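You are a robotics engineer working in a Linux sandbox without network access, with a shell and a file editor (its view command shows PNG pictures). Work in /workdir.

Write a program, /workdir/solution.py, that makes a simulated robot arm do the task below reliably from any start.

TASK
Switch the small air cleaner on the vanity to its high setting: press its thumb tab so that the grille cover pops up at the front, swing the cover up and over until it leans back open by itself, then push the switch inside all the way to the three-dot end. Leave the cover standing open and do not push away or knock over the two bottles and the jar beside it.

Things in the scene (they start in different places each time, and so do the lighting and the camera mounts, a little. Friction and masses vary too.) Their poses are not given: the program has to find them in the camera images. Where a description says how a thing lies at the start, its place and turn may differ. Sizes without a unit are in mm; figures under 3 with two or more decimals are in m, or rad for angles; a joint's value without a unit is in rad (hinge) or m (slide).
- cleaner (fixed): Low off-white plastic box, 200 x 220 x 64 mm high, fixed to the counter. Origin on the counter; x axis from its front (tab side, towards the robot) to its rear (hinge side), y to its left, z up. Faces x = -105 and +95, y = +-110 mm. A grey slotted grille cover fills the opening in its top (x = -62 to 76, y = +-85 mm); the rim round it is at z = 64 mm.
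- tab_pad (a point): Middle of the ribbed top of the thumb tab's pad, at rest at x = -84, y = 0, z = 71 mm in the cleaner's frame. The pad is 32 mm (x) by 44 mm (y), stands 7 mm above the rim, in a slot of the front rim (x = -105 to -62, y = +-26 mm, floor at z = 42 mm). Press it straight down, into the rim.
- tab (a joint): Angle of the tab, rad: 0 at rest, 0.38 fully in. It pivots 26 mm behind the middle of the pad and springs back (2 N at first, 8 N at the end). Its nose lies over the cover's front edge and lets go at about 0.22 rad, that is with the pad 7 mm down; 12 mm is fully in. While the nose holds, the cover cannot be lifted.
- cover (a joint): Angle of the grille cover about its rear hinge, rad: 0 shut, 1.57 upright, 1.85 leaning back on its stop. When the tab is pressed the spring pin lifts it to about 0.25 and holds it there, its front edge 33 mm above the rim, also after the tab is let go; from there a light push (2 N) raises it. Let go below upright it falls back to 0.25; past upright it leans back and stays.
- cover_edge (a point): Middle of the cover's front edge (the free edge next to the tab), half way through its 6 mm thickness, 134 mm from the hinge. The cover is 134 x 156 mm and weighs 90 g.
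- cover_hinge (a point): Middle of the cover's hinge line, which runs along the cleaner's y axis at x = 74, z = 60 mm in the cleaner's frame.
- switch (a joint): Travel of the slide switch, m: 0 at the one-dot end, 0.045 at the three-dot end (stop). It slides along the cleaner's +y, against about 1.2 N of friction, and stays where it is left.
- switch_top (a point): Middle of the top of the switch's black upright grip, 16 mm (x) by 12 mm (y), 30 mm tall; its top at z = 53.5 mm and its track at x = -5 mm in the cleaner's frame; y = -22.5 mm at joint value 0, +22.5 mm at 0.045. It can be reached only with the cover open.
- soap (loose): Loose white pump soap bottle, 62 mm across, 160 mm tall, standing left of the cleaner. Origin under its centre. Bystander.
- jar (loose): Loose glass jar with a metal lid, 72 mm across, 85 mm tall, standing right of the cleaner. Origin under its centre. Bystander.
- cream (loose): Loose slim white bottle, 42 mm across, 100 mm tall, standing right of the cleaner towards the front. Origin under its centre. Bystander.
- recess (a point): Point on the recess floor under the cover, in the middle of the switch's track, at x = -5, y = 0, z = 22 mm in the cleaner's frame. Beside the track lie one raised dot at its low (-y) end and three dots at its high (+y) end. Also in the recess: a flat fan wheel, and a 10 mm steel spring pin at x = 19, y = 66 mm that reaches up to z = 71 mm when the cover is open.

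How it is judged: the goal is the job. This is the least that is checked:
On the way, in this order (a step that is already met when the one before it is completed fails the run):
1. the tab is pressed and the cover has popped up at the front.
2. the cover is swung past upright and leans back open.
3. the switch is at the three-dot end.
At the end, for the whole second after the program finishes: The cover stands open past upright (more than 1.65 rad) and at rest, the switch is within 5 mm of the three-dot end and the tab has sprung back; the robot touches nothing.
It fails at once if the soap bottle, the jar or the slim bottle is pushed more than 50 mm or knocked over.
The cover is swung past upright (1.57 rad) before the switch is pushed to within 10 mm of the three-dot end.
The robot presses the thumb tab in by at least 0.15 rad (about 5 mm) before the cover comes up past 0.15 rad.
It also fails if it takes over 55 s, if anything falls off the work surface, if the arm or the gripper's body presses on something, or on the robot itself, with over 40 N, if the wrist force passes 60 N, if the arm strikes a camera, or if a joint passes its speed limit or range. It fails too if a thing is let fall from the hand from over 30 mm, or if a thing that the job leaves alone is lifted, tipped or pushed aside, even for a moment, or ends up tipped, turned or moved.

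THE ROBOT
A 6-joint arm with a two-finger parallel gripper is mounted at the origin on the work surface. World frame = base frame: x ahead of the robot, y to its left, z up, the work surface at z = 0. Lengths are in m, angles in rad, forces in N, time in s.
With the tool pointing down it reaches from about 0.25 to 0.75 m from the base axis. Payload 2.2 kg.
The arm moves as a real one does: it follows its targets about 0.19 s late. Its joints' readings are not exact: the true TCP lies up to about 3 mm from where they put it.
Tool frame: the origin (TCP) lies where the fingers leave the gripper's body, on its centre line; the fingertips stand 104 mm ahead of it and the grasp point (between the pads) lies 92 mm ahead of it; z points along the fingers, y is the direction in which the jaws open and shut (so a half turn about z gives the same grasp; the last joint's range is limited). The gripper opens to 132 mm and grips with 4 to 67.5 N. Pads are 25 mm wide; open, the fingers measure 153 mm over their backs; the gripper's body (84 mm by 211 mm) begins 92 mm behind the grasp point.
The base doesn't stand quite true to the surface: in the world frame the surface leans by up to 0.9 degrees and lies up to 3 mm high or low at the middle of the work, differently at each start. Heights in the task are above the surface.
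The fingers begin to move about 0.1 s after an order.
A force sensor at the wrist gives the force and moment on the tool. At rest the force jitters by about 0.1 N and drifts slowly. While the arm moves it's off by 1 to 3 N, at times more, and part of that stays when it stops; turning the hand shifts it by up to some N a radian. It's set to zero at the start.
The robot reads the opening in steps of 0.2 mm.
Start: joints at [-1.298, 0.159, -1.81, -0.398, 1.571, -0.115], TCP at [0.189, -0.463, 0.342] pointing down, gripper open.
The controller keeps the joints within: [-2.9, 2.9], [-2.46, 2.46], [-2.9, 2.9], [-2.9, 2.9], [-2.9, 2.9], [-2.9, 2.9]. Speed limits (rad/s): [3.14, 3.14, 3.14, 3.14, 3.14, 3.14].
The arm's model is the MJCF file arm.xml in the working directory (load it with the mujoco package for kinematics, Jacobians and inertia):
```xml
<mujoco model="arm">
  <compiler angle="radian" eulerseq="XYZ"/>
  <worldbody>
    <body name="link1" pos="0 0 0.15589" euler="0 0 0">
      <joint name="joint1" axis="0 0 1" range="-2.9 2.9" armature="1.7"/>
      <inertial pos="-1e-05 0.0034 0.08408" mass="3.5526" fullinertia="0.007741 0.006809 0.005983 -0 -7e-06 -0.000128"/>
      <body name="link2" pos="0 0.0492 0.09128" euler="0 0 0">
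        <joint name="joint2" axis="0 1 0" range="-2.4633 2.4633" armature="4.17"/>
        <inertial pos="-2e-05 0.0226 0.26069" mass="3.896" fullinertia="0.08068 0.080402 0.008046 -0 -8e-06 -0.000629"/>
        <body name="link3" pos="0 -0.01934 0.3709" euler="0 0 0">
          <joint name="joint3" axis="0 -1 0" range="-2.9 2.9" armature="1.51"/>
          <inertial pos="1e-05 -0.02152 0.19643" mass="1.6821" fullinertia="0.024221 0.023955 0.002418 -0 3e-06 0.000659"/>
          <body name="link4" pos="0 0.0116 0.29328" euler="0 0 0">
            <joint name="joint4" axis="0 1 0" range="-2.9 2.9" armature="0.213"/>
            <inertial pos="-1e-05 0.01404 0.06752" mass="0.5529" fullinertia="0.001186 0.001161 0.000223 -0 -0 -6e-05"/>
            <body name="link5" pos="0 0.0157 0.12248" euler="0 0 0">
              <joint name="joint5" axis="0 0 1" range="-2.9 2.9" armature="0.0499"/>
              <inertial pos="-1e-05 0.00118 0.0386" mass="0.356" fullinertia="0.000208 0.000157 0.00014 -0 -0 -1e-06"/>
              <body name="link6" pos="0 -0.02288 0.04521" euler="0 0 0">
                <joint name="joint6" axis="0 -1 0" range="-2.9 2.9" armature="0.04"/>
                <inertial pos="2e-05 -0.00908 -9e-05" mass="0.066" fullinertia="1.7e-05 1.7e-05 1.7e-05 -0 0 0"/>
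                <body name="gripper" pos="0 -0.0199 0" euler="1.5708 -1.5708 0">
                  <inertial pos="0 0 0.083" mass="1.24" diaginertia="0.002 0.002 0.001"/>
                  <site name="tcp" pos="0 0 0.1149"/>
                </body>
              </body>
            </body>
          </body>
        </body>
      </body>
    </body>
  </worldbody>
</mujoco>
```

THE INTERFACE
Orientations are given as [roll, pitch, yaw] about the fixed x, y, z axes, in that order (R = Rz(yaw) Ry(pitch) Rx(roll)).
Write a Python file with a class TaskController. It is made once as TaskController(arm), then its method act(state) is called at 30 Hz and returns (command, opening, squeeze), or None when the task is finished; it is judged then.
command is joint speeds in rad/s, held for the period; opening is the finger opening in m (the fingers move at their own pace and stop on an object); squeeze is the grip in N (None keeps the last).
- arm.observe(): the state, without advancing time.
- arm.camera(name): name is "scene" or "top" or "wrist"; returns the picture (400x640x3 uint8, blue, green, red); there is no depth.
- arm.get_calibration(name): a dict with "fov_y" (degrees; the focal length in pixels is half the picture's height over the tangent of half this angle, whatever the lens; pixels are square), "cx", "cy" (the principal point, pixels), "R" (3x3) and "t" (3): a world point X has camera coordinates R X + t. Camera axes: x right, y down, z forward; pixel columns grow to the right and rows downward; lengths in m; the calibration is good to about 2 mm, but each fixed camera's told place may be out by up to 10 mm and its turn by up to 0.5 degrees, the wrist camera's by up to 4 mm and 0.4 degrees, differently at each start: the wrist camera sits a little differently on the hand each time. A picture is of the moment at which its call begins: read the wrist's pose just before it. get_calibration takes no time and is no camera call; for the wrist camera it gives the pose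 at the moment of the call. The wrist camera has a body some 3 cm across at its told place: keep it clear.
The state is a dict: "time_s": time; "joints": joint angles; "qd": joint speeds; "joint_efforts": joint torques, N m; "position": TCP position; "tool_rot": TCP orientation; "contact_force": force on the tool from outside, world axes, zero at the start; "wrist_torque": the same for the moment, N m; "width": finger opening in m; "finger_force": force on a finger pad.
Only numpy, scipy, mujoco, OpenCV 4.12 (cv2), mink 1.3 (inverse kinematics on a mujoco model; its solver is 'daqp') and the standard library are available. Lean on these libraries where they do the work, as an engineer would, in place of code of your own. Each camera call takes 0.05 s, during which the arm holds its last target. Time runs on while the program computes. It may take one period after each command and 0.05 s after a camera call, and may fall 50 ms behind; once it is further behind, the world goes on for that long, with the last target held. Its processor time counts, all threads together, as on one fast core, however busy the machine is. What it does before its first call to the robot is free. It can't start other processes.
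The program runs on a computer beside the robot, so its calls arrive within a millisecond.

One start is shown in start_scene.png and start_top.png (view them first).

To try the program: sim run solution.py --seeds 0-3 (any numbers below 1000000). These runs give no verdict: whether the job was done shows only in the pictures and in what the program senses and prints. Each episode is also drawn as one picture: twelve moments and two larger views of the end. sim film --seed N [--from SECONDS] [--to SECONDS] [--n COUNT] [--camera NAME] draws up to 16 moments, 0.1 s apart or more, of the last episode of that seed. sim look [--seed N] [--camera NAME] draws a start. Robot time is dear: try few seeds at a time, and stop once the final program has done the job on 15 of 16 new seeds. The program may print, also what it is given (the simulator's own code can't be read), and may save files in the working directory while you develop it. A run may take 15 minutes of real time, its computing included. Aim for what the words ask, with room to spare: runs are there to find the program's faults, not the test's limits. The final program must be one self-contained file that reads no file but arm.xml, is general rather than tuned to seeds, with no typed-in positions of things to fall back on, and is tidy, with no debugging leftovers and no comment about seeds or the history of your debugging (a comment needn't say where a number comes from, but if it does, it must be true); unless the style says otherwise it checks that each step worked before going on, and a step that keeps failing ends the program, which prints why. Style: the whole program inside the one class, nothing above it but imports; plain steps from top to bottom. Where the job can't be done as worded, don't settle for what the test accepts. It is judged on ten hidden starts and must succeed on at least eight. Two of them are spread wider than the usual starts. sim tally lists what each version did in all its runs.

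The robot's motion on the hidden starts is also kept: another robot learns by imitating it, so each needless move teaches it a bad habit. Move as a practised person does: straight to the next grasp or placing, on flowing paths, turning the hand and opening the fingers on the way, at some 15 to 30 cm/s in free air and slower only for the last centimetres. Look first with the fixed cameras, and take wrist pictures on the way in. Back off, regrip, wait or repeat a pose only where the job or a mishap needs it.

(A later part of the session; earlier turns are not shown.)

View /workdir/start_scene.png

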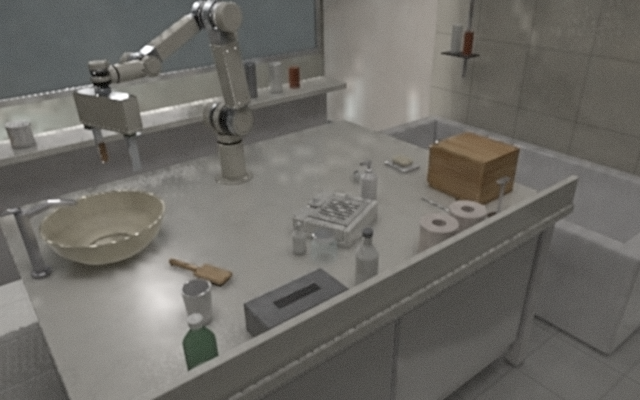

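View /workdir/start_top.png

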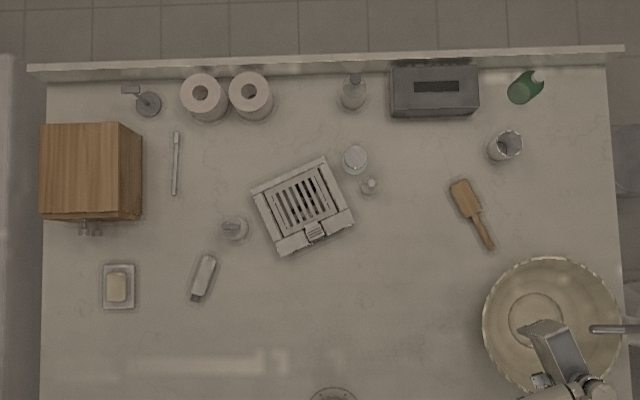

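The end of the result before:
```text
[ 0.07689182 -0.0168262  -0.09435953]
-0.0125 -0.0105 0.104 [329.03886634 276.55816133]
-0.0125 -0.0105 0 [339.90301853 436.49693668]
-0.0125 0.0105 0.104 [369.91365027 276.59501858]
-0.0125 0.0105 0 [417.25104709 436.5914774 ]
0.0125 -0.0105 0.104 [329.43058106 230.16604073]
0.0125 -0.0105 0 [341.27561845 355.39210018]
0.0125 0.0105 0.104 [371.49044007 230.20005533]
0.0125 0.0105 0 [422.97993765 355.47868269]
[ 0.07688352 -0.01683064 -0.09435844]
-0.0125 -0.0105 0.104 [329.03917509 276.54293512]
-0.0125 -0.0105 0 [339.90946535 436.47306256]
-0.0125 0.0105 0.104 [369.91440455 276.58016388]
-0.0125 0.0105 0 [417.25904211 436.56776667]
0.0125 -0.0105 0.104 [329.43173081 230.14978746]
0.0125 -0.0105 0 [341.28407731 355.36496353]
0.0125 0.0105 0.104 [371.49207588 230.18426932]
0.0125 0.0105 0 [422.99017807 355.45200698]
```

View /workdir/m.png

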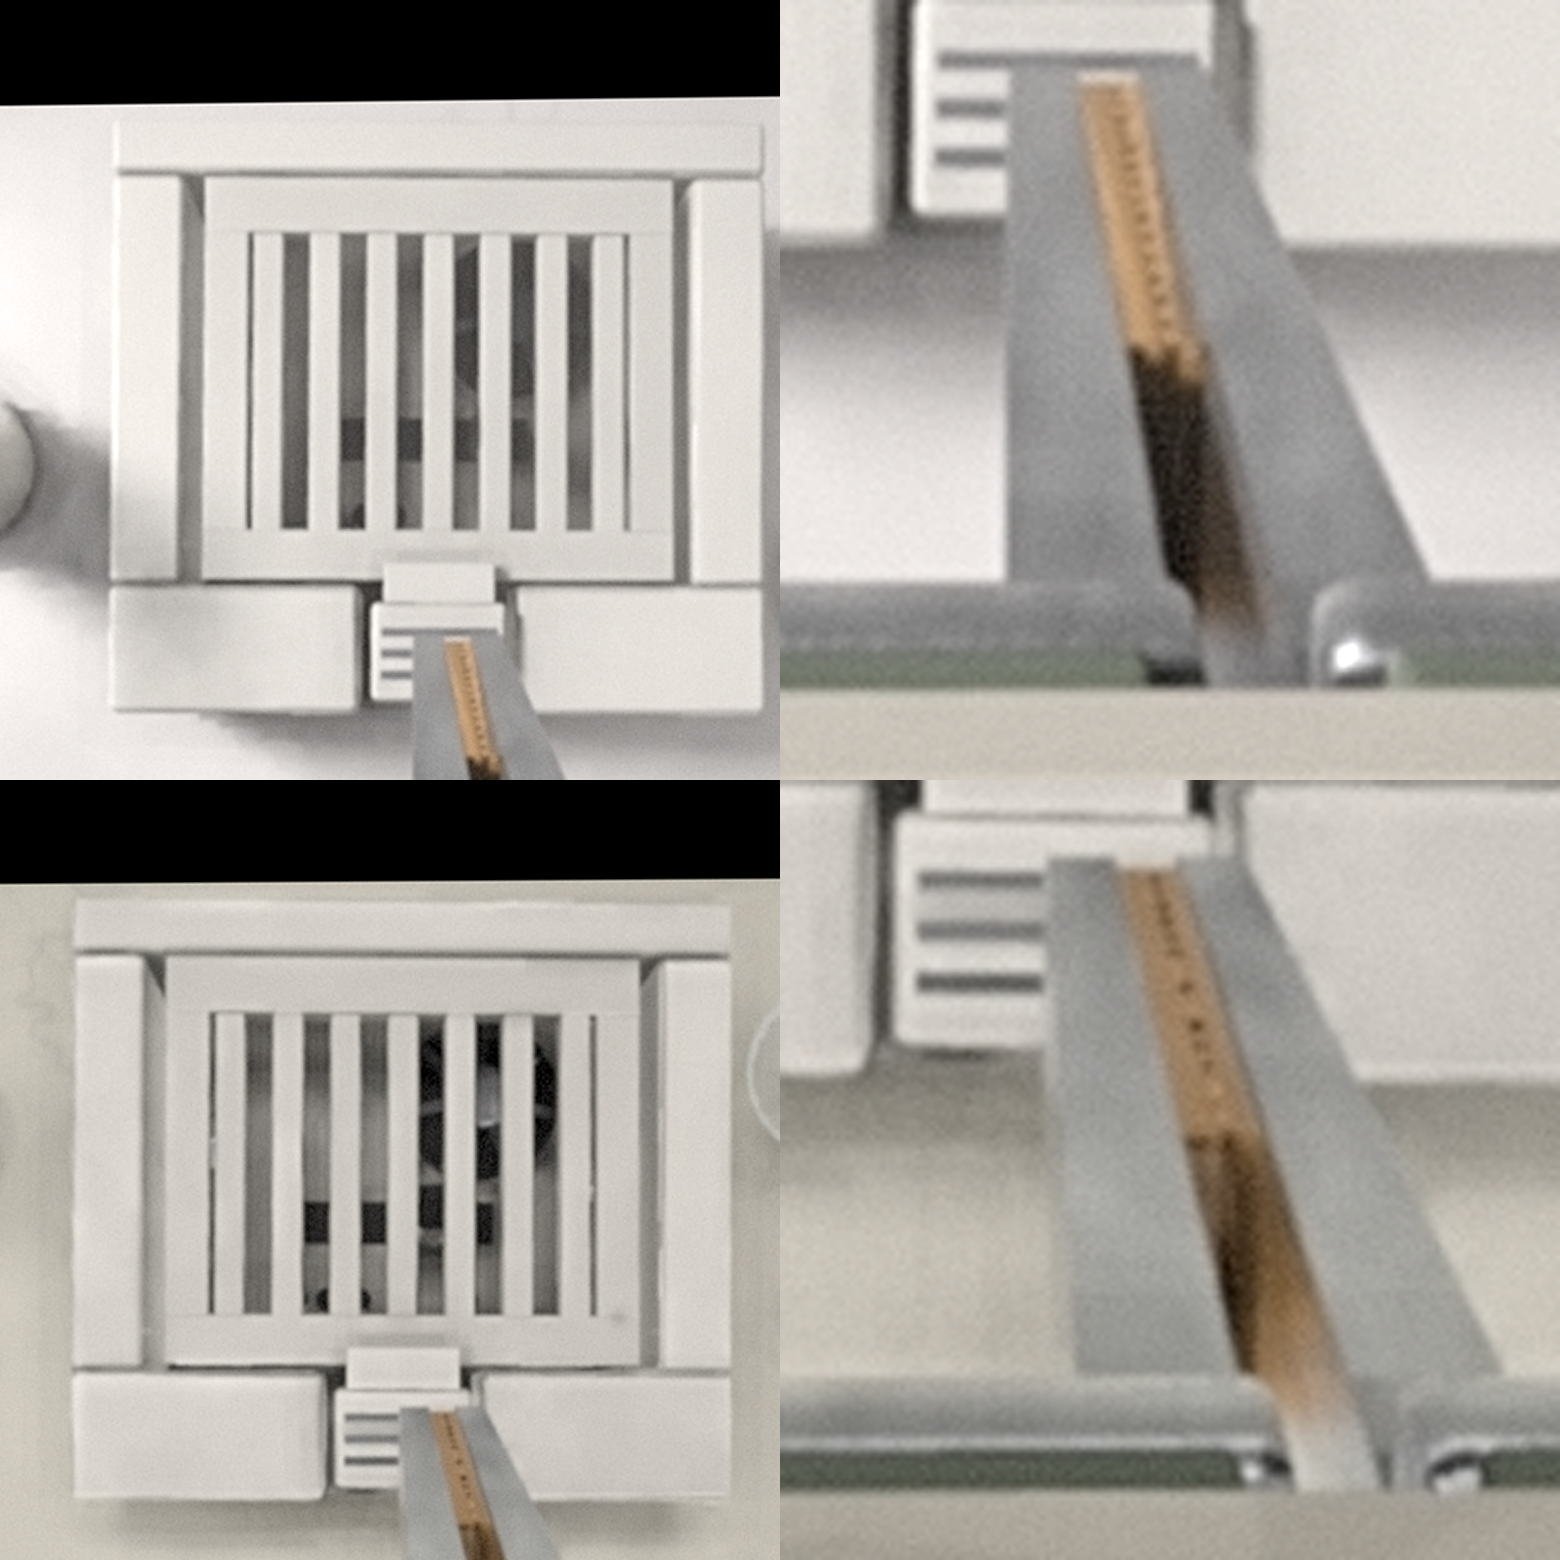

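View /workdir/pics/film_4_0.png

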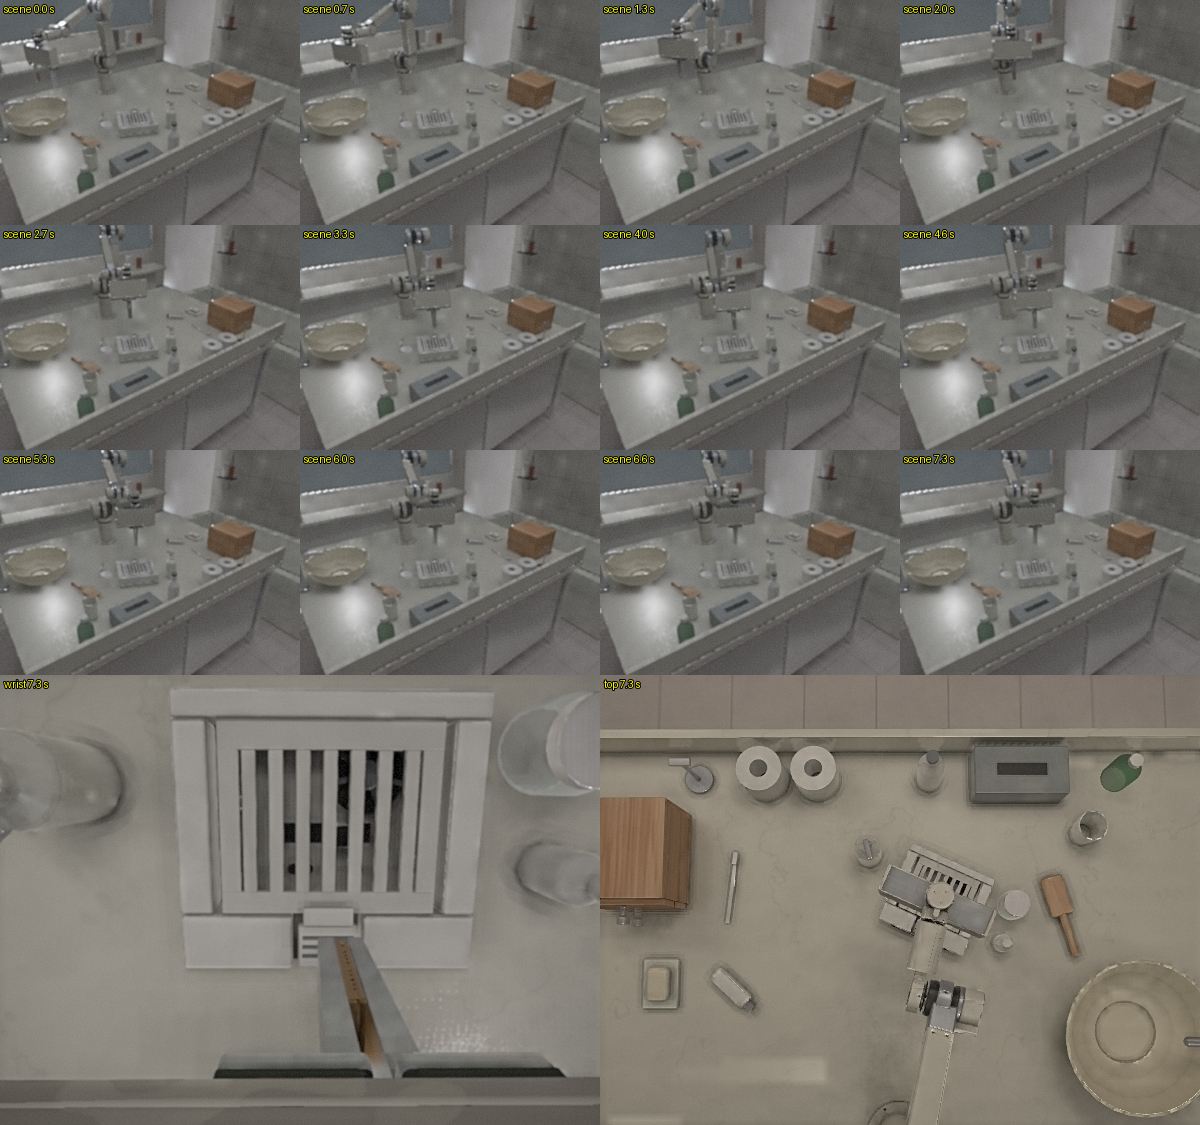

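```bash
cd /workdir; cat > base.py <<'E'
import cv2
import mink
import mujoco
import numpy as np
from scipy.interpolate import PchipInterpolator
from scipy.spatial.transform import Rotation


class TaskController:
    DT = 1 / 30
    FINGER_LENGTH = 0.104
    RIM_Z = 0.064
    HINGE = np.array([0.074, 0.0, 0.060])
    SLOTS = [(-44, 56, y - 4.5, y + 4.5) for y in (-47.5, -28.5, -9.5, 9.5, 28.5, 47.5)]
    SLITS = [(-44, 56, 62, 64), (-44, 56, -64, -62)]
    SEAMS = [(-62, 76, 78, 85), (-62, 76, -85, -78), (75, 77, -110, 110),
             (-63, -60.5, 18, 110), (-63, -60.5, -110, -18),
             (-105, -62, 22, 26), (-105, -62, -26, -22)]

    def __init__(self, arm):
        self.arm = arm
        cv2.setNumThreads(1)
        self.joints = mink.Configuration(mujoco.MjModel.from_xml_path("arm.xml"))
        self.tcp_task = mink.FrameTask("tcp", "site", position_cost=1.0, orientation_cost=0.3)
        marks = self.SLOTS + self.SLITS + self.SEAMS
        self.yaws = np.radians(np.arange(-84, 85, 3))
        self.coarse_patterns = [self.pattern(marks, 0.003, 47, yaw) for yaw in self.yaws]
        self.fine_pattern = self.pattern(marks, 0.0015, 68)
        self.grille_pattern = self.pattern(self.SLOTS + self.SLITS, 0.0015, 48)
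        self.steps = self.run()

    def act(self, state):
        self.state = state
        return next(self.steps, None)

    @staticmethod
    def band_pass(image, pitch):
        return cv2.GaussianBlur(image, (0, 0), 0.7) - cv2.GaussianBlur(image, (0, 0), 0.009 / pitch)

    def pattern(self, marks, pitch, half, yaw=0.0):
        size, fine = 2 * half + 1, 8
        image = np.zeros((size * fine, size * fine), np.uint8)
        turn = Rotation.from_euler("z", yaw).as_matrix()[:2, :2]
        for x0, x1, y0, y1 in marks:
            corners = np.array([[x0, y0], [x1, y0], [x1, y1], [x0, y1]]) / 1000 @ turn.T
            cv2.fillConvexPoly(image, np.rint(corners / pitch * fine + (size * fine - 1) / 2).astype(np.int32), 1)
        return self.band_pass(cv2.resize(np.float32(image), (size, size), interpolation=cv2.INTER_AREA), pitch)

    def photo(self, name):
        calibration = self.arm.get_calibration(name)
        return calibration, self.arm.camera(name)

    def rectify(self, photo, origin, axes, pitch, half):
        cal, image = photo
        darkness = -np.log(np.float32(cv2.cvtColor(image, cv2.COLOR_BGR2GRAY)) + 8)
        f = image.shape[0] / 2 / np.tan(np.radians(cal["fov_y"]) / 2)
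        K = np.array([[f, 0, cal["cx"]], [0, f, cal["cy"]], [0, 0, 1]])
        corner = origin - half * pitch * (axes[:, 0] + axes[:, 1])
        H = K @ np.column_stack([cal["R"] @ axes[:, :2] * pitch, cal["R"] @ corner + cal["t"]])
        view = cv2.warpPerspective(darkness, H, (2 * half + 1,) * 2, flags=cv2.INTER_LINEAR | cv2.WARP_INVERSE_MAP, borderMode=cv2.BORDER_REPLICATE)
        return view

    def lines(self, view, pitch):
        return np.clip(self.band_pass(view, pitch), -0.15, 0.15)

    @staticmethod
    def axes(frame):
        return Rotation.from_euler("z", frame[3]).as_matrix()

    def find_cleaner(self):
        centre, pitch, half = np.array([0.55, 0, self.RIM_Z]), 0.003, 140
        view = self.lines(self.rectify(self.photo("top"), centre, np.eye(3), pitch, half), pitch)
        scores = np.array([cv2.matchTemplate(view, p, cv2.TM_CCOEFF_NORMED) for p in self.coarse_patterns])
        k, row, col = np.unravel_index(scores.argmax(), scores.shape)
        xy = centre[:2] + (np.array([col, row]) - scores.shape[1] // 2) * pitch
        return np.array([*xy, 0, self.yaws[k]]), scores.max()

    def refine_cleaner(self, photo, frame):
        pitch, half, reach = 0.0015, 68, 26
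        axes = self.axes(frame)
        origin = frame[:3] + [0, 0, self.RIM_Z]
        view = self.lines(self.rectify(photo, origin, axes, pitch, half + reach), pitch)
        col, row = cv2.minMaxLoc(cv2.matchTemplate(view, self.fine_pattern, cv2.TM_CCOEFF_NORMED))[3]
        score, warp = cv2.findTransformECC(self.fine_pattern, view, np.float32([[1, 0, col], [0, 1, row]]), cv2.MOTION_AFFINE, (cv2.TERM_CRITERIA_COUNT | cv2.TERM_CRITERIA_EPS, 25, 1e-4), None, 3)
        seen = origin + axes[:, :2] @ (warp @ [half, half, 1] - half - reach) * pitch
        eye = -photo[0]["R"].T @ photo[0]["t"]
        top = eye + (seen - eye) / warp[1, 1]
        return np.array([*(top - [0, 0, self.RIM_Z]), frame[3] + np.arctan2(warp[1, 0] - warp[0, 1], warp[0, 0] + warp[1, 1])]), score, warp
E
cat > t1.py <<'E'
from base import *
import pickle,time
np.set_printoptions(precision=4,suppress=True,linewidth=150)
TaskController.run=lambda s:None
t=TaskController(None)
c=pickle.load(open('d/p0_0.pkl','rb'))['top'][0]
for i in [*range(1,7),*range(8,20)]:
    t.photo=lambda n:(c,cv2.imread(f'pics/look_{i}.png'));t0=time.process_time();print(t.find_cleaner(),time.process_time()-t0)
for i in (0,1):
    l,p,fr=pickle.load(open(f'd/p1_{i}.pkl','rb'))
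    fr=np.array([fr[0],fr[1],0,np.radians(fr[2])]);print(fr)
    for st,c,im in p:
        t0=time.process_time()
        try: f,s,w=t.refine_cleaner((c,im),fr);print(f,round(s,2),w[:,:2].ravel(),round(time.process_time()-t0,3),(st['position']-.104*0))
        except cv2.error: print('fail')
E
python t1.py
```

```text
(array([ 0.571 , -0.096 ,  0.    , -0.4189]), np.float32(0.7665167)) 0.20040687700000026
(array([0.616 , 0.114 , 0.    , 0.6807]), np.float32(0.7156449)) 0.18737761300000022
(array([ 0.625 , -0.012 ,  0.    , -0.3142]), np.float32(0.7543934)) 0.17718440699999993
(array([ 0.604 , -0.033 ,  0.    , -0.1047]), np.float32(0.7135044)) 0.16375689400000004
(array([ 0.565 , -0.084 ,  0.    , -0.2618]), np.float32(0.7106088)) 0.20749612199999978
(array([ 0.535 , -0.018 ,  0.    , -0.1571]), np.float32(0.66231376)) 0.20917819400000015
(array([ 0.535 , -0.024 ,  0.    ,  0.2618]), np.float32(0.8031486)) 0.21012807300000036
(array([ 0.607 , -0.012 ,  0.    , -0.4712]), np.float32(0.7936194)) 0.21310129400000033
(array([0.544, 0.162, 0.   , 0.576]), np.float32(0.77111834)) 0.2142960150000004
(array([ 0.511 , -0.081 ,  0.    ,  0.2618]), np.float32(0.72865313)) 0.2150883979999998
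(array([ 0.541, -0.144,  0.   , -0.733]), np.float32(0.71715796)) 0.17386285799999968
(array([ 0.511 , -0.105 ,  0.    , -0.3665]), np.float32(0.74427325)) 0.1769479400000007
(array([ 0.565 ,  0.078 ,  0.    , -0.4189]), np.float32(0.7132078)) 0.21127921399999927
(array([ 0.592 , -0.039 ,  0.    , -0.1571]), np.float32(0.77925825)) 0.20298921000000014
(array([0.52 , 0.045, 0.   , 0.576]), np.float32(0.68469405)) 0.2028404100000003
(array([ 0.52  ,  0.012 ,  0.    , -0.6807]), np.float32(0.73936576)) 0.16544454299999956
(array([ 0.517 , -0.141 ,  0.    , -0.1571]), np.float32(0.73568183)) 0.17894177799999955
(array([ 0.517 , -0.06  ,  0.    ,  0.0524]), np.float32(0.72701937)) 0.20838725199999963
[0.609  0.135  0.     0.6807]
fail
[0.6122 0.1178 0.0023 0.6717] 0.79 [ 0.9104  0.0062 -0.0111  1.0053] 0.052 [ 0.5087 -0.0477  0.397 ]
[0.6161 0.1209 0.0004 0.6761] 0.93 [ 0.9886  0.0031 -0.0061  1.0011] 0.019 [ 0.526  -0.0047  0.3582]
[0.6162 0.1207 0.0003 0.6766] 0.94 [ 0.9889  0.004  -0.0042  1.0007] 0.019 [0.5299 0.0257 0.3088]
[ 0.6164  0.1209 -0.0004  0.6768] 0.93 [ 0.9886  0.0043 -0.0034  0.9988] 0.017 [0.5249 0.0452 0.2595]
[ 0.6165  0.121  -0.0006  0.6787] 0.93 [0.9892 0.0045 0.0005 0.9977] 0.017 [0.5188 0.0563 0.2247]
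[ 0.6165  0.1211 -0.0006  0.6791] 0.93 [0.9891 0.0041 0.0009 0.9975] 0.019 [0.5165 0.0599 0.2088]
[ 0.6167  0.1211 -0.0005  0.6794] 0.93 [0.9949 0.0036 0.0011 0.9985] 0.017 [0.5703 0.1035 0.3047]
[ 0.57   -0.096   0.     -0.4189]
[ 0.5626 -0.0971  0.0072 -0.4266] 0.93 [ 1.0006  0.0072 -0.0084  1.0175] 0.019 [ 0.3796 -0.1635  0.3771]
[ 0.5633 -0.0969  0.0057 -0.4259] 0.93 [ 0.9993  0.0079 -0.0062  1.0145] 0.015 [ 0.409  -0.1187  0.3563]
[ 0.5635 -0.097   0.0056 -0.4227] 0.91 [ 1.0004  0.003  -0.0047  1.0153] 0.016 [ 0.4308 -0.0873  0.3243]
[ 0.5635 -0.0971  0.0051 -0.4237] 0.92 [ 1.0012  0.0074 -0.0022  1.0157] 0.014 [ 0.4457 -0.067   0.2851]
[ 0.5637 -0.0972  0.0043 -0.4232] 0.92 [ 1.0031  0.0064 -0.0024  1.0147] 0.013 [ 0.4548 -0.0551  0.2478]
[ 0.5637 -0.0974  0.004  -0.4227] 0.92 [ 1.0032  0.007  -0.0008  1.0147] 0.014 [ 0.4597 -0.0484  0.2222]
[ 0.5636 -0.0974  0.0039 -0.4231] 0.92 [ 1.0045  0.0072 -0.0012  1.0154] 0.016 [ 0.4612 -0.0472  0.2087]
[ 0.5644 -0.0973  0.0046 -0.4224] 0.91 [ 1.005   0.0044 -0.0026  1.0139] 0.015 [ 0.5245 -0.0756  0.3044]
```

```bash
cd /workdir; cat > motion.py <<'E'

    def pose_of_hand(self):
        turn = Rotation.from_euler("xyz", self.state["tool_rot"]).as_matrix()
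        axes = self.axes(self.frame)
        tip = axes.T @ (self.state["position"] + self.FINGER_LENGTH * turn[:, 2] - self.frame[:3])
        yaw, pitch, roll = Rotation.from_matrix(axes.T @ turn @ np.diag([1, -1, -1])).as_euler("ZYX")
        return np.array([*tip, -pitch, roll, yaw])

    def command(self, pose):
        self.pose = np.array(pose)
        self.frame += 0.2 * (self.best_frame - self.frame)
        axes = self.axes(self.frame)
        tilt, roll, yaw = pose[3:]
        turn = axes @ Rotation.from_euler("ZYX", [yaw, -tilt, roll]).as_matrix() @ np.diag([1, -1, -1])
        tcp = self.frame[:3] + axes @ pose[:3] - self.FINGER_LENGTH * turn[:, 2]
        self.tcp_task.set_target(mink.SE3.from_rotation_and_translation(mink.SO3.from_matrix(turn), tcp))
        before = self.joints.q
        for _ in range(2):
            self.joints.integrate_inplace(mink.solve_ik(self.joints, [self.tcp_task], 1.0, "daqp", 1e-6), 1.0)
        return (self.joints.q - before) / self.DT, 0.0, 30.0

    def path(self, *legs):
        poses = np.array([self.pose, *(pose for pose, _ in legs)])
        weight = np.array([1, 1, 1, 0.2, 0.2, 0.2])
        knots = np.r_[0, np.cumsum(np.linalg.norm(np.diff(poses, axis=0) * weight, axis=1))]
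        curve = PchipInterpolator(knots, poses)
        u = np.linspace(0, knots[-1], 600)
        ds = np.linalg.norm(np.diff(curve(u), axis=0) * weight, axis=1)
        s = np.r_[0, np.cumsum(ds)]
        limit = np.array([speed for _, speed in legs])[np.searchsorted(knots[1:-1], u)]
        limit[[0, -1]] = 0
        speed = np.sqrt((limit ** 2 + 2 * 0.7 * np.abs(s[:, None] - s)).min(axis=1))
        t = np.r_[0, np.cumsum(2 * ds / (speed[1:] + speed[:-1]))]
        return curve(np.interp(np.arange(self.DT, t[-1] + self.DT, self.DT), t, u))
E
{ cat base.py motion.py; cat <<'E'

    def act(s,st):
        import pickle
        s.state=st; r=next(s.steps,None)
        s.log.append(np.r_[st['time_s'],s.ph,s.pose,s.pose_of_hand(),s.axes(s.frame).T@st['contact_force'],st['joints']])
        if r is None: pickle.dump((np.array(s.log),s.pics,s.frame),open('d/p2_%d.pkl'%(s.frame[0]*1000),'wb'))
        return r
    def go(s,*legs,lim=99):
        s.ph+=1
        for p in s.path(*legs):
            if np.linalg.norm(s.state['contact_force'])>lim: print('guard',s.ph); return True
            yield s.command(p)
    def wait(s,n):
        for _ in range(n): yield s.command(s.pose)
    def run(s):
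        s.log=[];s.pics=[];s.ph=0
        s.frame,sc=s.find_cleaner(); s.best_frame=s.frame.copy(); s.joints.update(s.state['joints']); s.pose=s.pose_of_hand()
        T=np.radians(22)
        yield from s.go(([-.1,0,.17,.25,0,0],.3),([-.08,0,.12,T,0,0],.2))
        s.best_frame,sc,_=s.refine_cleaner(s.photo('wrist'),s.frame);print(s.best_frame,sc)
        yield from s.wait(10)
        yield from s.go(([-.079,0,.084,T,0,0],.1),([-.079,0,.055,T,0,0],.01),lim=13)
        z=s.pose_of_hand()[2]; print('z',z)
        s.pics.append(s.photo('wrist'))
        yield from s.go(([-.079,0,.09,T,0,0],.05))
        yield from s.wait(8)
        s.pics.append(s.photo('wrist'))
        z+=.007+.004
        yield from s.go(([-.082,-.048,.09,T,0,0],.1),([-.082,-.048,z,T,0,0],.05))
        yield from s.wait(8)
        s.pics.append(s.photo('wrist'))
        if (yield from s.go(([-.052,-.048,z,T,0,0],.01),lim=10)):
            yield from s.go(([-.082,-.048,z,T,0,0],.05)); return
        yield from s.wait(8)
        s.pics.append(s.photo('wrist'))
        legs=[]
        for a in np.linspace(.3,1.7,8):
            t=np.interp(a,[.3,1.7],[T,.17]); r=.116
            legs.append(([.074-r*np.cos(a)-.0125*np.cos(t),-.048,.06+r*np.sin(a)-.0125*np.sin(t),t,0,0],.12))
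        if (yield from s.go(*legs,lim=10)): return
        yield from s.go(([.02,-.048,.15,.17,.07,0],.15),([-.005,-.048,.10,.17,.14,0],.15))
        s.pics.append(s.photo('wrist'))
        if (yield from s.go(([-.005,-.048,.041,.17,.14,0],.04),lim=8)): return
        yield from s.go(([-.005,-.008,.041,.17,.14,0],.04),([-.005,.016,.041,.17,.14,0],.01),lim=8)
        s.pics.append(s.photo('wrist'))
        yield from s.go(([-.005,-.004,.05,.17,.14,0],.05),([-.005,-.008,.11,.17,.14,0],.15))
        yield from s.wait(8)
        s.pics.append(s.photo('wrist'))
E
} > probe2.py; sim run probe2.py --seeds 0; python -c "import matplotlib" ; ls d
```

```text
seed 0: ran (14.06 s)
  peaks (forces smoothed over 0.04 s; joint_speed as a share of its limit): {'wrist_N': 60.65, 'joint_speed': 0.5}
  printed:
    [ 0.56348171 -0.09721361  0.00419066 -0.42319857] 0.9196707081389668
    guard 2
    z 0.07342743284006431
    guard 8
seed 0 drawn, picture: /workdir/pics/film_5_0.png
1 run
p0_0.pkl
p0_1.pkl
p1_0.pkl
p1_1.pkl
p2_563.pkl
Traceback (most recent call last):
  File "<string>", line 1, in <module>
    import matplotlib
ModuleNotFoundError: No module named 'matplotlib'
```

```bash
cd /workdir; cat > show.py <<'E'
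import pickle,sys,numpy as np,cv2
l,p,f=pickle.load(open(sys.argv[1],'rb'))
a,b,k=float(sys.argv[2]),float(sys.argv[3]),int(sys.argv[4])
for r in l[(l[:,0]>=a)&(l[:,0]<=b)][::k]: print('%5.2f %d | %6.1f %6.1f %6.1f | %6.1f %6.1f %6.1f | %5.1f %5.1f %5.1f'%(r[0],r[1],*r[2:5]*1e3,*r[8:11]*1e3,*r[14:17]))
ims=[x[1] for x in p]
if len(ims)%2: ims.append(ims[0]*0)
cv2.imwrite('m.png',np.vstack([np.hstack(ims[i:i+2]) for i in range(0,len(ims),2)]))
E
python show.py d/p2_563.pkl 3.5 15 2
```

View /workdir/m.png

View /workdir/pics/film_5_0.png

```text
 3.50 2 |  -79.0    0.0   83.2 |  -78.9    2.3   93.5 |  -0.1   0.3  -1.3
 3.57 2 |  -79.0    0.0   82.5 |  -79.2    2.2   89.1 |  -0.0  -1.0  -0.8
 3.63 2 |  -79.0    0.0   81.9 |  -79.1    2.1   86.5 |  -0.7  -0.6  -1.4
 3.70 2 |  -79.0    0.0   81.2 |  -78.9    1.6   85.0 |  -0.4  -0.4  -0.2
 3.77 2 |  -79.0    0.0   80.5 |  -78.6    1.2   84.1 |  -0.3  -0.3  -0.2
 3.83 2 |  -79.0    0.0   79.9 |  -78.4    0.8   83.3 |  -0.1  -0.3  -0.0
 3.90 2 |  -79.0    0.0   79.2 |  -78.3    0.6   82.5 |  -0.2  -0.4  -0.6
 3.97 2 |  -79.0    0.0   78.5 |  -78.3    0.4   81.7 |  -0.5  -0.3  -0.4
 4.03 2 |  -79.0    0.0   77.9 |  -78.3    0.3   81.0 |  -0.8  -0.1   0.1
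 4.10 2 |  -79.0    0.0   77.2 |  -78.3    0.2   80.2 |  -0.3  -0.3  -0.2
 4.17 2 |  -79.0    0.0   76.5 |  -78.3    0.2   79.5 |  -0.3  -0.6  -0.2
 4.23 2 |  -79.0    0.0   75.9 |  -78.3    0.2   78.8 |  -0.2  -0.4  -0.1
 4.30 2 |  -79.0    0.0   75.2 |  -78.3    0.1   78.1 |  -0.2  -0.2  -0.0
 4.37 2 |  -79.0    0.0   74.5 |  -78.3    0.1   77.4 |  -0.7  -0.2  -0.5
 4.43 2 |  -79.0    0.0   73.9 |  -78.3    0.1   76.7 |  -0.7  -0.2  -0.3
 4.50 2 |  -79.0    0.0   73.2 |  -78.3    0.2   76.1 |  -0.3  -0.1  -0.3
 4.57 2 |  -79.0    0.0   72.5 |  -78.3    0.1   75.4 |  -0.2  -0.1  -0.3
 4.63 2 |  -79.0    0.0   71.9 |  -78.3    0.1   74.7 |  -0.3  -0.0  -0.2
 4.70 2 |  -79.0    0.0   71.2 |  -78.3    0.1   74.0 |  -0.8  -0.5   0.6
 4.77 2 |  -79.0    0.0   70.5 |  -78.1    0.2   73.8 |  -6.0  -1.3   6.7
 4.83 3 |  -79.0    0.0   70.6 |  -78.3    0.2   73.4 | -10.8  -1.2  11.2
 4.95 3 |  -79.0    0.0   73.4 |  -78.8    0.2   72.5 | -18.0  -0.5  17.2
 5.02 3 |  -79.0    0.0   76.8 |  -79.1    0.2   72.3 | -17.0  -0.2  16.3
 5.08 3 |  -79.0    0.0   80.1 |  -79.1    0.1   72.3 | -16.0  -0.0  14.7
 5.15 3 |  -79.0    0.0   83.4 |  -79.5   -0.0   72.7 |  -1.0   1.2   1.2
 5.22 3 |  -79.0    0.0   86.8 |  -80.3   -0.3   73.9 |   1.0  -0.6   0.1
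 5.28 3 |  -79.0    0.0   89.6 |  -81.0   -0.5   76.3 |   0.1  -0.4  -0.9
 5.35 3 |  -79.0    0.0   90.0 |  -81.2   -0.5   80.0 |  -0.6  -0.1   0.1
 5.42 3 |  -79.0    0.0   90.0 |  -80.6   -0.3   84.0 |  -0.9   0.1  -0.9
 5.48 3 |  -79.0    0.0   90.0 |  -79.6   -0.1   87.3 |  -0.4  -0.7   0.3
 5.55 3 |  -79.0    0.0   90.0 |  -79.1   -0.0   89.1 |  -0.3  -0.1   0.6
 5.62 3 |  -79.0    0.0   90.0 |  -78.9    0.0   89.8 |  -0.6  -0.1  -0.0
 5.73 4 |  -79.1   -1.6   90.0 |  -78.7    0.1   90.2 |  -0.1  -0.2   0.0
 5.80 4 |  -79.4   -6.2   90.0 |  -78.7    0.1   90.4 |  -0.5   0.3  -0.3
 5.87 4 |  -79.8  -12.8   90.0 |  -78.3   -1.0   90.5 |  -0.2  -0.1  -0.2
 5.93 4 |  -80.2  -19.5   90.0 |  -77.4   -3.6   90.8 |   0.1   0.9   0.3
 6.00 4 |  -80.6  -26.1   90.0 |  -76.8   -7.5   91.2 |   0.5   1.1   0.6
 6.07 4 |  -81.0  -32.8   90.0 |  -77.5  -13.0   91.2 |  -0.7   0.6   0.4
 6.13 4 |  -81.5  -39.4   90.0 |  -78.4  -19.2   90.9 |  -1.0  -0.5  -0.2
 6.20 4 |  -81.9  -45.7   90.0 |  -79.3  -25.7   90.7 |  -0.6  -0.4   0.2
 6.27 4 |  -82.0  -48.0   88.5 |  -79.8  -32.3   90.7 |  -1.1  -1.2  -0.1
 6.33 4 |  -82.0  -48.0   85.3 |  -80.3  -38.5   90.7 |  -0.9  -1.5   0.5
 6.40 4 |  -82.0  -48.0   84.4 |  -80.3  -43.1   91.3 |  -0.7  -0.8  -1.1
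 6.47 4 |  -82.0  -48.0   84.4 |  -79.7  -45.6   91.9 |  -0.7  -0.9   0.5
 6.53 4 |  -82.0  -48.0   84.4 |  -79.9  -46.9   90.4 |  -0.7  -1.1  -0.0
 6.60 4 |  -82.0  -48.0   84.4 |  -80.4  -47.5   88.5 |  -0.5  -0.6  -0.5
 6.67 4 |  -82.0  -48.0   84.4 |  -80.7  -47.7   87.2 |   0.1  -0.1  -0.4
 6.78 5 |  -81.4  -48.0   84.4 |  -81.0  -47.7   86.1 |  -0.5  -0.3  -0.3
 6.85 5 |  -80.7  -48.0   84.4 |  -81.1  -47.8   85.8 |  -0.1  -0.1   0.1
 6.92 5 |  -80.1  -48.0   84.4 |  -81.2  -47.8   85.5 |  -0.7  -0.3  -0.0
 6.98 5 |  -79.4  -48.0   84.4 |  -81.3  -47.9   85.2 |  -0.5  -0.1  -0.0
 7.05 5 |  -78.7  -48.0   84.4 |  -81.3  -47.9   85.0 |  -0.3  -0.3  -0.0
 7.12 5 |  -78.1  -48.0   84.4 |  -81.3  -48.0   84.9 |  -0.9  -0.1  -0.3
 7.18 5 |  -77.4  -48.0   84.4 |  -80.3  -48.0   85.1 |  -0.8  -0.0   0.2
 7.25 5 |  -76.7  -48.0   84.4 |  -79.1  -48.0   85.2 |  -0.6  -0.1  -0.6
 7.32 5 |  -76.1  -48.0   84.4 |  -78.1  -48.0   85.2 |  -0.2  -0.0  -0.2
 7.38 5 |  -75.4  -48.0   84.4 |  -77.2  -47.9   85.2 |  -0.4  -0.2  -0.1
 7.45 5 |  -74.7  -48.0   84.4 |  -76.4  -47.9   85.2 |  -0.6   0.0  -0.2
 7.52 5 |  -74.1  -48.0   84.4 |  -75.7  -47.9   85.2 |  -0.3  -0.2  -0.2
 7.58 5 |  -73.4  -48.0   84.4 |  -75.0  -48.0   85.2 |  -0.1  -0.0  -0.4
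 7.65 5 |  -72.7  -48.0   84.4 |  -74.3  -47.9   85.2 |  -0.5  -0.4  -0.3
 7.72 5 |  -72.1  -48.0   84.4 |  -73.6  -47.9   85.2 |  -0.4   0.1  -0.3
 7.78 5 |  -71.4  -48.0   84.4 |  -72.9  -47.9   85.2 |  -0.4   0.2  -0.4
 7.85 5 |  -70.7  -48.0   84.4 |  -72.2  -47.9   85.2 |  -0.3  -0.1  -0.1
 7.92 5 |  -70.1  -48.0   84.4 |  -71.5  -47.9   85.2 |  -0.7   0.4   0.1
 7.98 5 |  -69.4  -48.0   84.4 |  -70.8  -47.9   85.2 |  -0.6  -0.5  -0.3
 8.05 5 |  -68.7  -48.0   84.4 |  -70.2  -47.9   85.2 |  -0.6   0.0  -0.5
 8.12 5 |  -68.1  -48.0   84.4 |  -69.5  -47.9   85.2 |  -0.6  -0.1  -0.0
 8.18 5 |  -67.4  -48.0   84.4 |  -68.9  -47.9   85.2 |  -0.5  -0.1  -0.2
 8.25 5 |  -66.7  -48.0   84.4 |  -68.2  -47.9   85.2 |  -0.3  -0.4  -0.1
 8.32 5 |  -66.1  -48.0   84.4 |  -67.5  -47.9   85.2 |  -0.5  -0.3  -0.1
 8.38 5 |  -65.4  -48.0   84.4 |  -66.8  -47.9   85.2 |  -0.6  -0.4   0.1
 8.45 5 |  -64.7  -48.0   84.4 |  -66.2  -47.9   85.2 |  -0.7  -0.4   0.0
 8.52 5 |  -64.1  -48.0   84.4 |  -65.5  -47.9   85.2 |  -0.7  -0.1  -0.3
 8.58 5 |  -63.4  -48.0   84.4 |  -64.8  -47.9   85.2 |  -0.5  -0.1  -0.4
 8.65 5 |  -62.7  -48.0   84.4 |  -64.2  -47.9   85.2 |  -0.2  -0.8  -0.6
 8.72 5 |  -62.1  -48.0   84.4 |  -63.5  -47.9   85.2 |  -0.4  -0.3   0.2
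 8.78 5 |  -61.4  -48.0   84.4 |  -62.8  -47.9   85.2 |  -0.0   0.1  -0.3
 8.85 5 |  -60.7  -48.0   84.4 |  -62.2  -47.9   85.2 |  -0.7  -0.2  -0.5
 8.92 5 |  -60.1  -48.0   84.4 |  -61.5  -47.9   85.2 |  -0.6  -0.3  -0.0
 8.98 5 |  -59.4  -48.0   84.4 |  -60.9  -47.9   85.2 |  -0.5  -0.5   0.1
 9.05 5 |  -58.7  -48.0   84.4 |  -60.2  -47.9   85.2 |  -0.6  -0.7  -0.1
 9.12 5 |  -58.1  -48.0   84.4 |  -59.5  -47.9   85.2 |  -0.5  -0.6  -0.1
 9.18 5 |  -57.4  -48.0   84.4 |  -58.8  -48.0   85.2 |  -0.4  -0.3  -0.1
 9.25 5 |  -56.7  -48.0   84.4 |  -58.2  -47.9   85.2 |  -0.5  -0.3  -0.1
 9.32 5 |  -56.1  -48.0   84.4 |  -57.5  -47.9   85.2 |  -0.4  -0.3  -0.3
 9.38 5 |  -55.4  -48.0   84.4 |  -56.9  -47.9   85.2 |  -0.4  -0.2  -0.1
 9.45 5 |  -54.7  -48.0   84.4 |  -56.2  -47.9   85.2 |  -0.4  -0.2  -0.1
 9.52 5 |  -54.1  -48.0   84.4 |  -55.5  -47.9   85.2 |  -0.6  -0.3  -0.4
 9.58 5 |  -53.4  -48.0   84.4 |  -54.8  -47.9   85.2 |  -0.3  -0.2  -0.2
 9.65 5 |  -52.7  -48.0   84.4 |  -54.2  -47.9   85.2 |  -0.1  -0.5  -0.1
 9.72 5 |  -52.1  -48.0   84.4 |  -53.5  -47.9   85.2 |  -0.6  -0.5  -0.4
 9.78 5 |  -52.0  -48.0   84.4 |  -52.8  -47.9   85.2 |  -0.4  -0.3  -0.2
 9.85 5 |  -52.0  -48.0   84.4 |  -52.2  -47.9   85.2 |  -0.3  -0.2   0.1
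 9.92 5 |  -52.0  -48.0   84.4 |  -51.8  -47.9   85.2 |  -0.5  -0.2  -0.3
 9.98 5 |  -52.0  -48.0   84.4 |  -51.6  -47.9   85.2 |  -0.6  -0.2  -0.2
10.05 6 |  -51.8  -48.0   84.7 |  -51.5  -47.9   85.2 |  -0.5  -0.3  -0.2
10.17 6 |  -49.9  -48.0   87.2 |  -51.4  -47.9   85.2 |  -0.7  -0.2  -0.0
10.23 6 |  -46.9  -48.0   92.7 |  -51.4  -48.0   84.9 |  -1.2  -0.2   0.1
10.30 6 |  -44.1  -48.0   99.9 |  -51.3  -48.0   83.9 |  -0.6  -0.5  -0.8
10.37 6 |  -41.5  -48.0  107.0 |  -50.4  -48.1   84.9 |  -0.4  -0.8  -1.6
10.43 6 |  -38.1  -48.0  113.9 |  -48.2  -48.1   89.0 |  -0.4   0.3  -0.5
10.50 6 |  -34.1  -48.0  120.5 |  -45.3  -48.1   95.0 |  -0.1  -0.5   0.5
10.57 6 |  -29.6  -48.0  126.8 |  -42.0  -48.0  101.7 |  -0.3  -0.7  -0.1
10.63 6 |  -24.8  -48.0  132.9 |  -38.4  -48.0  108.5 |   1.0  -1.1  -0.1
10.70 6 |  -19.6  -48.0  138.6 |  -34.3  -47.9  115.1 |   0.8  -0.5   1.1
10.77 6 |  -14.0  -48.0  143.9 |  -29.9  -47.9  121.4 |  -1.1  -1.3   0.5
10.83 6 |   -8.0  -48.0  148.9 |  -25.1  -47.9  127.5 |  -0.7  -1.1  -0.8
10.90 6 |   -1.8  -48.0  153.5 |  -20.0  -47.9  133.2 |   0.5  -0.6  -0.3
10.97 6 |    4.7  -48.0  157.6 |  -14.5  -47.9  138.7 |  -0.3   0.2  -0.4
11.03 6 |   11.5  -48.0  161.3 |   -8.6  -47.9  143.7 |   0.2  -0.9   0.4
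11.10 6 |   18.5  -48.0  164.6 |   -2.5  -47.9  148.4 |  -0.0  -1.2  -0.5
11.17 6 |   25.8  -48.0  167.4 |    3.9  -47.9  153.0 |  -2.0  -0.1  -0.8
11.23 6 |   33.2  -48.0  169.5 |   10.9  -47.9  158.7 |  -1.4   0.6  -0.1
11.30 6 |   40.7  -48.0  171.5 |   18.3  -47.8  164.4 |  -0.8  -1.4   1.1
11.37 6 |   48.3  -48.0  172.9 |   25.6  -47.8  168.0 |  -0.5  -0.8   0.0
11.43 6 |   56.0  -48.0  173.2 |   32.8  -47.8  170.5 |   0.0  -1.0  -1.5
11.50 6 |   63.7  -48.0  173.2 |   40.1  -47.9  172.4 |  -0.4  -0.6  -2.1
11.57 6 |   70.9  -48.0  173.1 |   47.7  -47.8  173.8 |  -1.1  -0.3   0.0
11.63 6 |   75.3  -48.0  173.0 |   55.3  -47.9  174.6 |  -0.2  -0.9   1.4
11.70 6 |   76.6  -48.0  172.9 |   62.5  -47.9  175.0 |  -0.2  -1.2   0.5
11.77 7 |   75.1  -48.0  172.8 |   68.6  -48.0  175.1 |   0.3  -1.0   0.2
11.83 7 |   70.6  -48.0  172.2 |   72.5  -48.0  175.1 |   0.1  -0.8  -0.0
11.90 7 |   63.0  -48.0  170.8 |   73.8  -48.0  174.7 |   0.8  -0.2  -0.0
11.97 7 |   53.6  -48.0  168.3 |   73.5  -47.8  174.4 |   0.7  -0.2   1.8
12.03 7 |   44.5  -48.0  164.9 |   69.3  -47.8  171.0 |   0.7  -1.1  -0.7
12.10 7 |   35.7  -48.0  160.8 |   62.2  -47.8  167.7 |   0.0  -0.1  -0.9
12.17 7 |   27.4  -48.0  155.7 |   54.4  -47.8  165.0 |  -0.1  -0.4  -0.9
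12.23 7 |   19.8  -48.0  149.8 |   46.3  -47.7  162.0 |  -0.5  -0.0   0.7
12.30 7 |   13.3  -48.0  142.8 |   38.2  -47.7  158.2 |  -0.9  -0.0  -0.2
12.37 7 |    7.8  -48.0  134.8 |   30.3  -47.7  153.4 |  -0.8   0.5  -0.9
12.43 7 |    3.3  -48.0  126.2 |   23.1  -47.7  147.7 |  -1.5  -0.1   0.9
12.50 7 |   -0.4  -48.0  117.2 |   16.6  -47.8  141.1 |  -1.6   0.7  -1.2
12.57 7 |   -3.0  -48.0  108.7 |   11.4  -47.8  135.8 |  -1.7   1.3   0.6
12.63 7 |   -4.4  -48.0  103.0 |    7.4  -47.8  129.7 |  -1.5   0.1   1.3
12.70 7 |   -4.9  -48.0  100.3 |    3.6  -47.9  121.9 |  -0.5  -1.7  -0.1
12.77 8 |   -5.0  -48.0   99.6 |    0.5  -48.0  114.4 |  -1.3  -0.8  -0.3
12.88 8 |   -5.0  -48.0   97.1 |   -2.3  -48.2  106.2 |  -1.1  -0.3  -0.3
12.95 8 |   -5.0  -48.0   94.5 |   -2.8  -48.1  103.9 |  -0.4  -0.7   0.4
13.02 8 |   -5.0  -48.0   91.8 |   -3.1  -48.0  101.8 |   0.2  -0.7  -0.0
13.08 8 |   -5.0  -48.0   89.1 |   -3.3  -48.0   99.2 |   0.2   0.2   0.4
13.15 8 |   -5.0  -48.0   86.5 |   -3.7  -48.0   96.4 |   0.1  -0.3  -0.1
13.22 8 |   -5.0  -48.0   83.8 |   -3.9  -47.9   93.5 |  -0.5  -0.5   0.4
13.28 8 |   -5.0  -48.0   81.1 |   -4.0  -48.0   90.6 |  -0.6  -0.3  -0.6
13.35 8 |   -5.0  -48.0   78.5 |   -4.2  -47.9   87.8 |   0.0  -0.0   0.2
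13.42 8 |   -5.0  -48.0   75.8 |   -4.2  -47.9   85.1 |  -0.4   0.3   0.2
13.48 8 |   -5.0  -48.0   73.1 |   -4.2  -47.9   82.4 |  -1.2  -0.1   0.1
13.55 8 |   -5.0  -48.0   70.5 |   -4.2  -48.0   79.7 |  -0.8   0.2   0.0
13.62 8 |   -5.0  -48.0   67.8 |   -4.2  -48.0   77.0 |  -0.8  -0.0  -0.6
13.68 8 |   -5.0  -48.0   65.1 |   -4.3  -48.0   74.3 |  -0.1   0.1   0.1
13.75 8 |   -5.0  -48.0   62.5 |   -4.3  -48.0   71.6 |  -0.7  -0.0   0.2
13.82 8 |   -5.0  -48.0   59.8 |   -4.3  -48.0   69.0 |  -0.6  -0.8  -0.1
13.88 8 |   -5.0  -48.0   57.1 |   -4.2  -48.0   66.3 |  -0.8  -0.9  -0.2
13.95 8 |   -5.0  -48.0   55.8 |   -4.0  -48.0   64.1 | -11.6  -2.2  16.3
```

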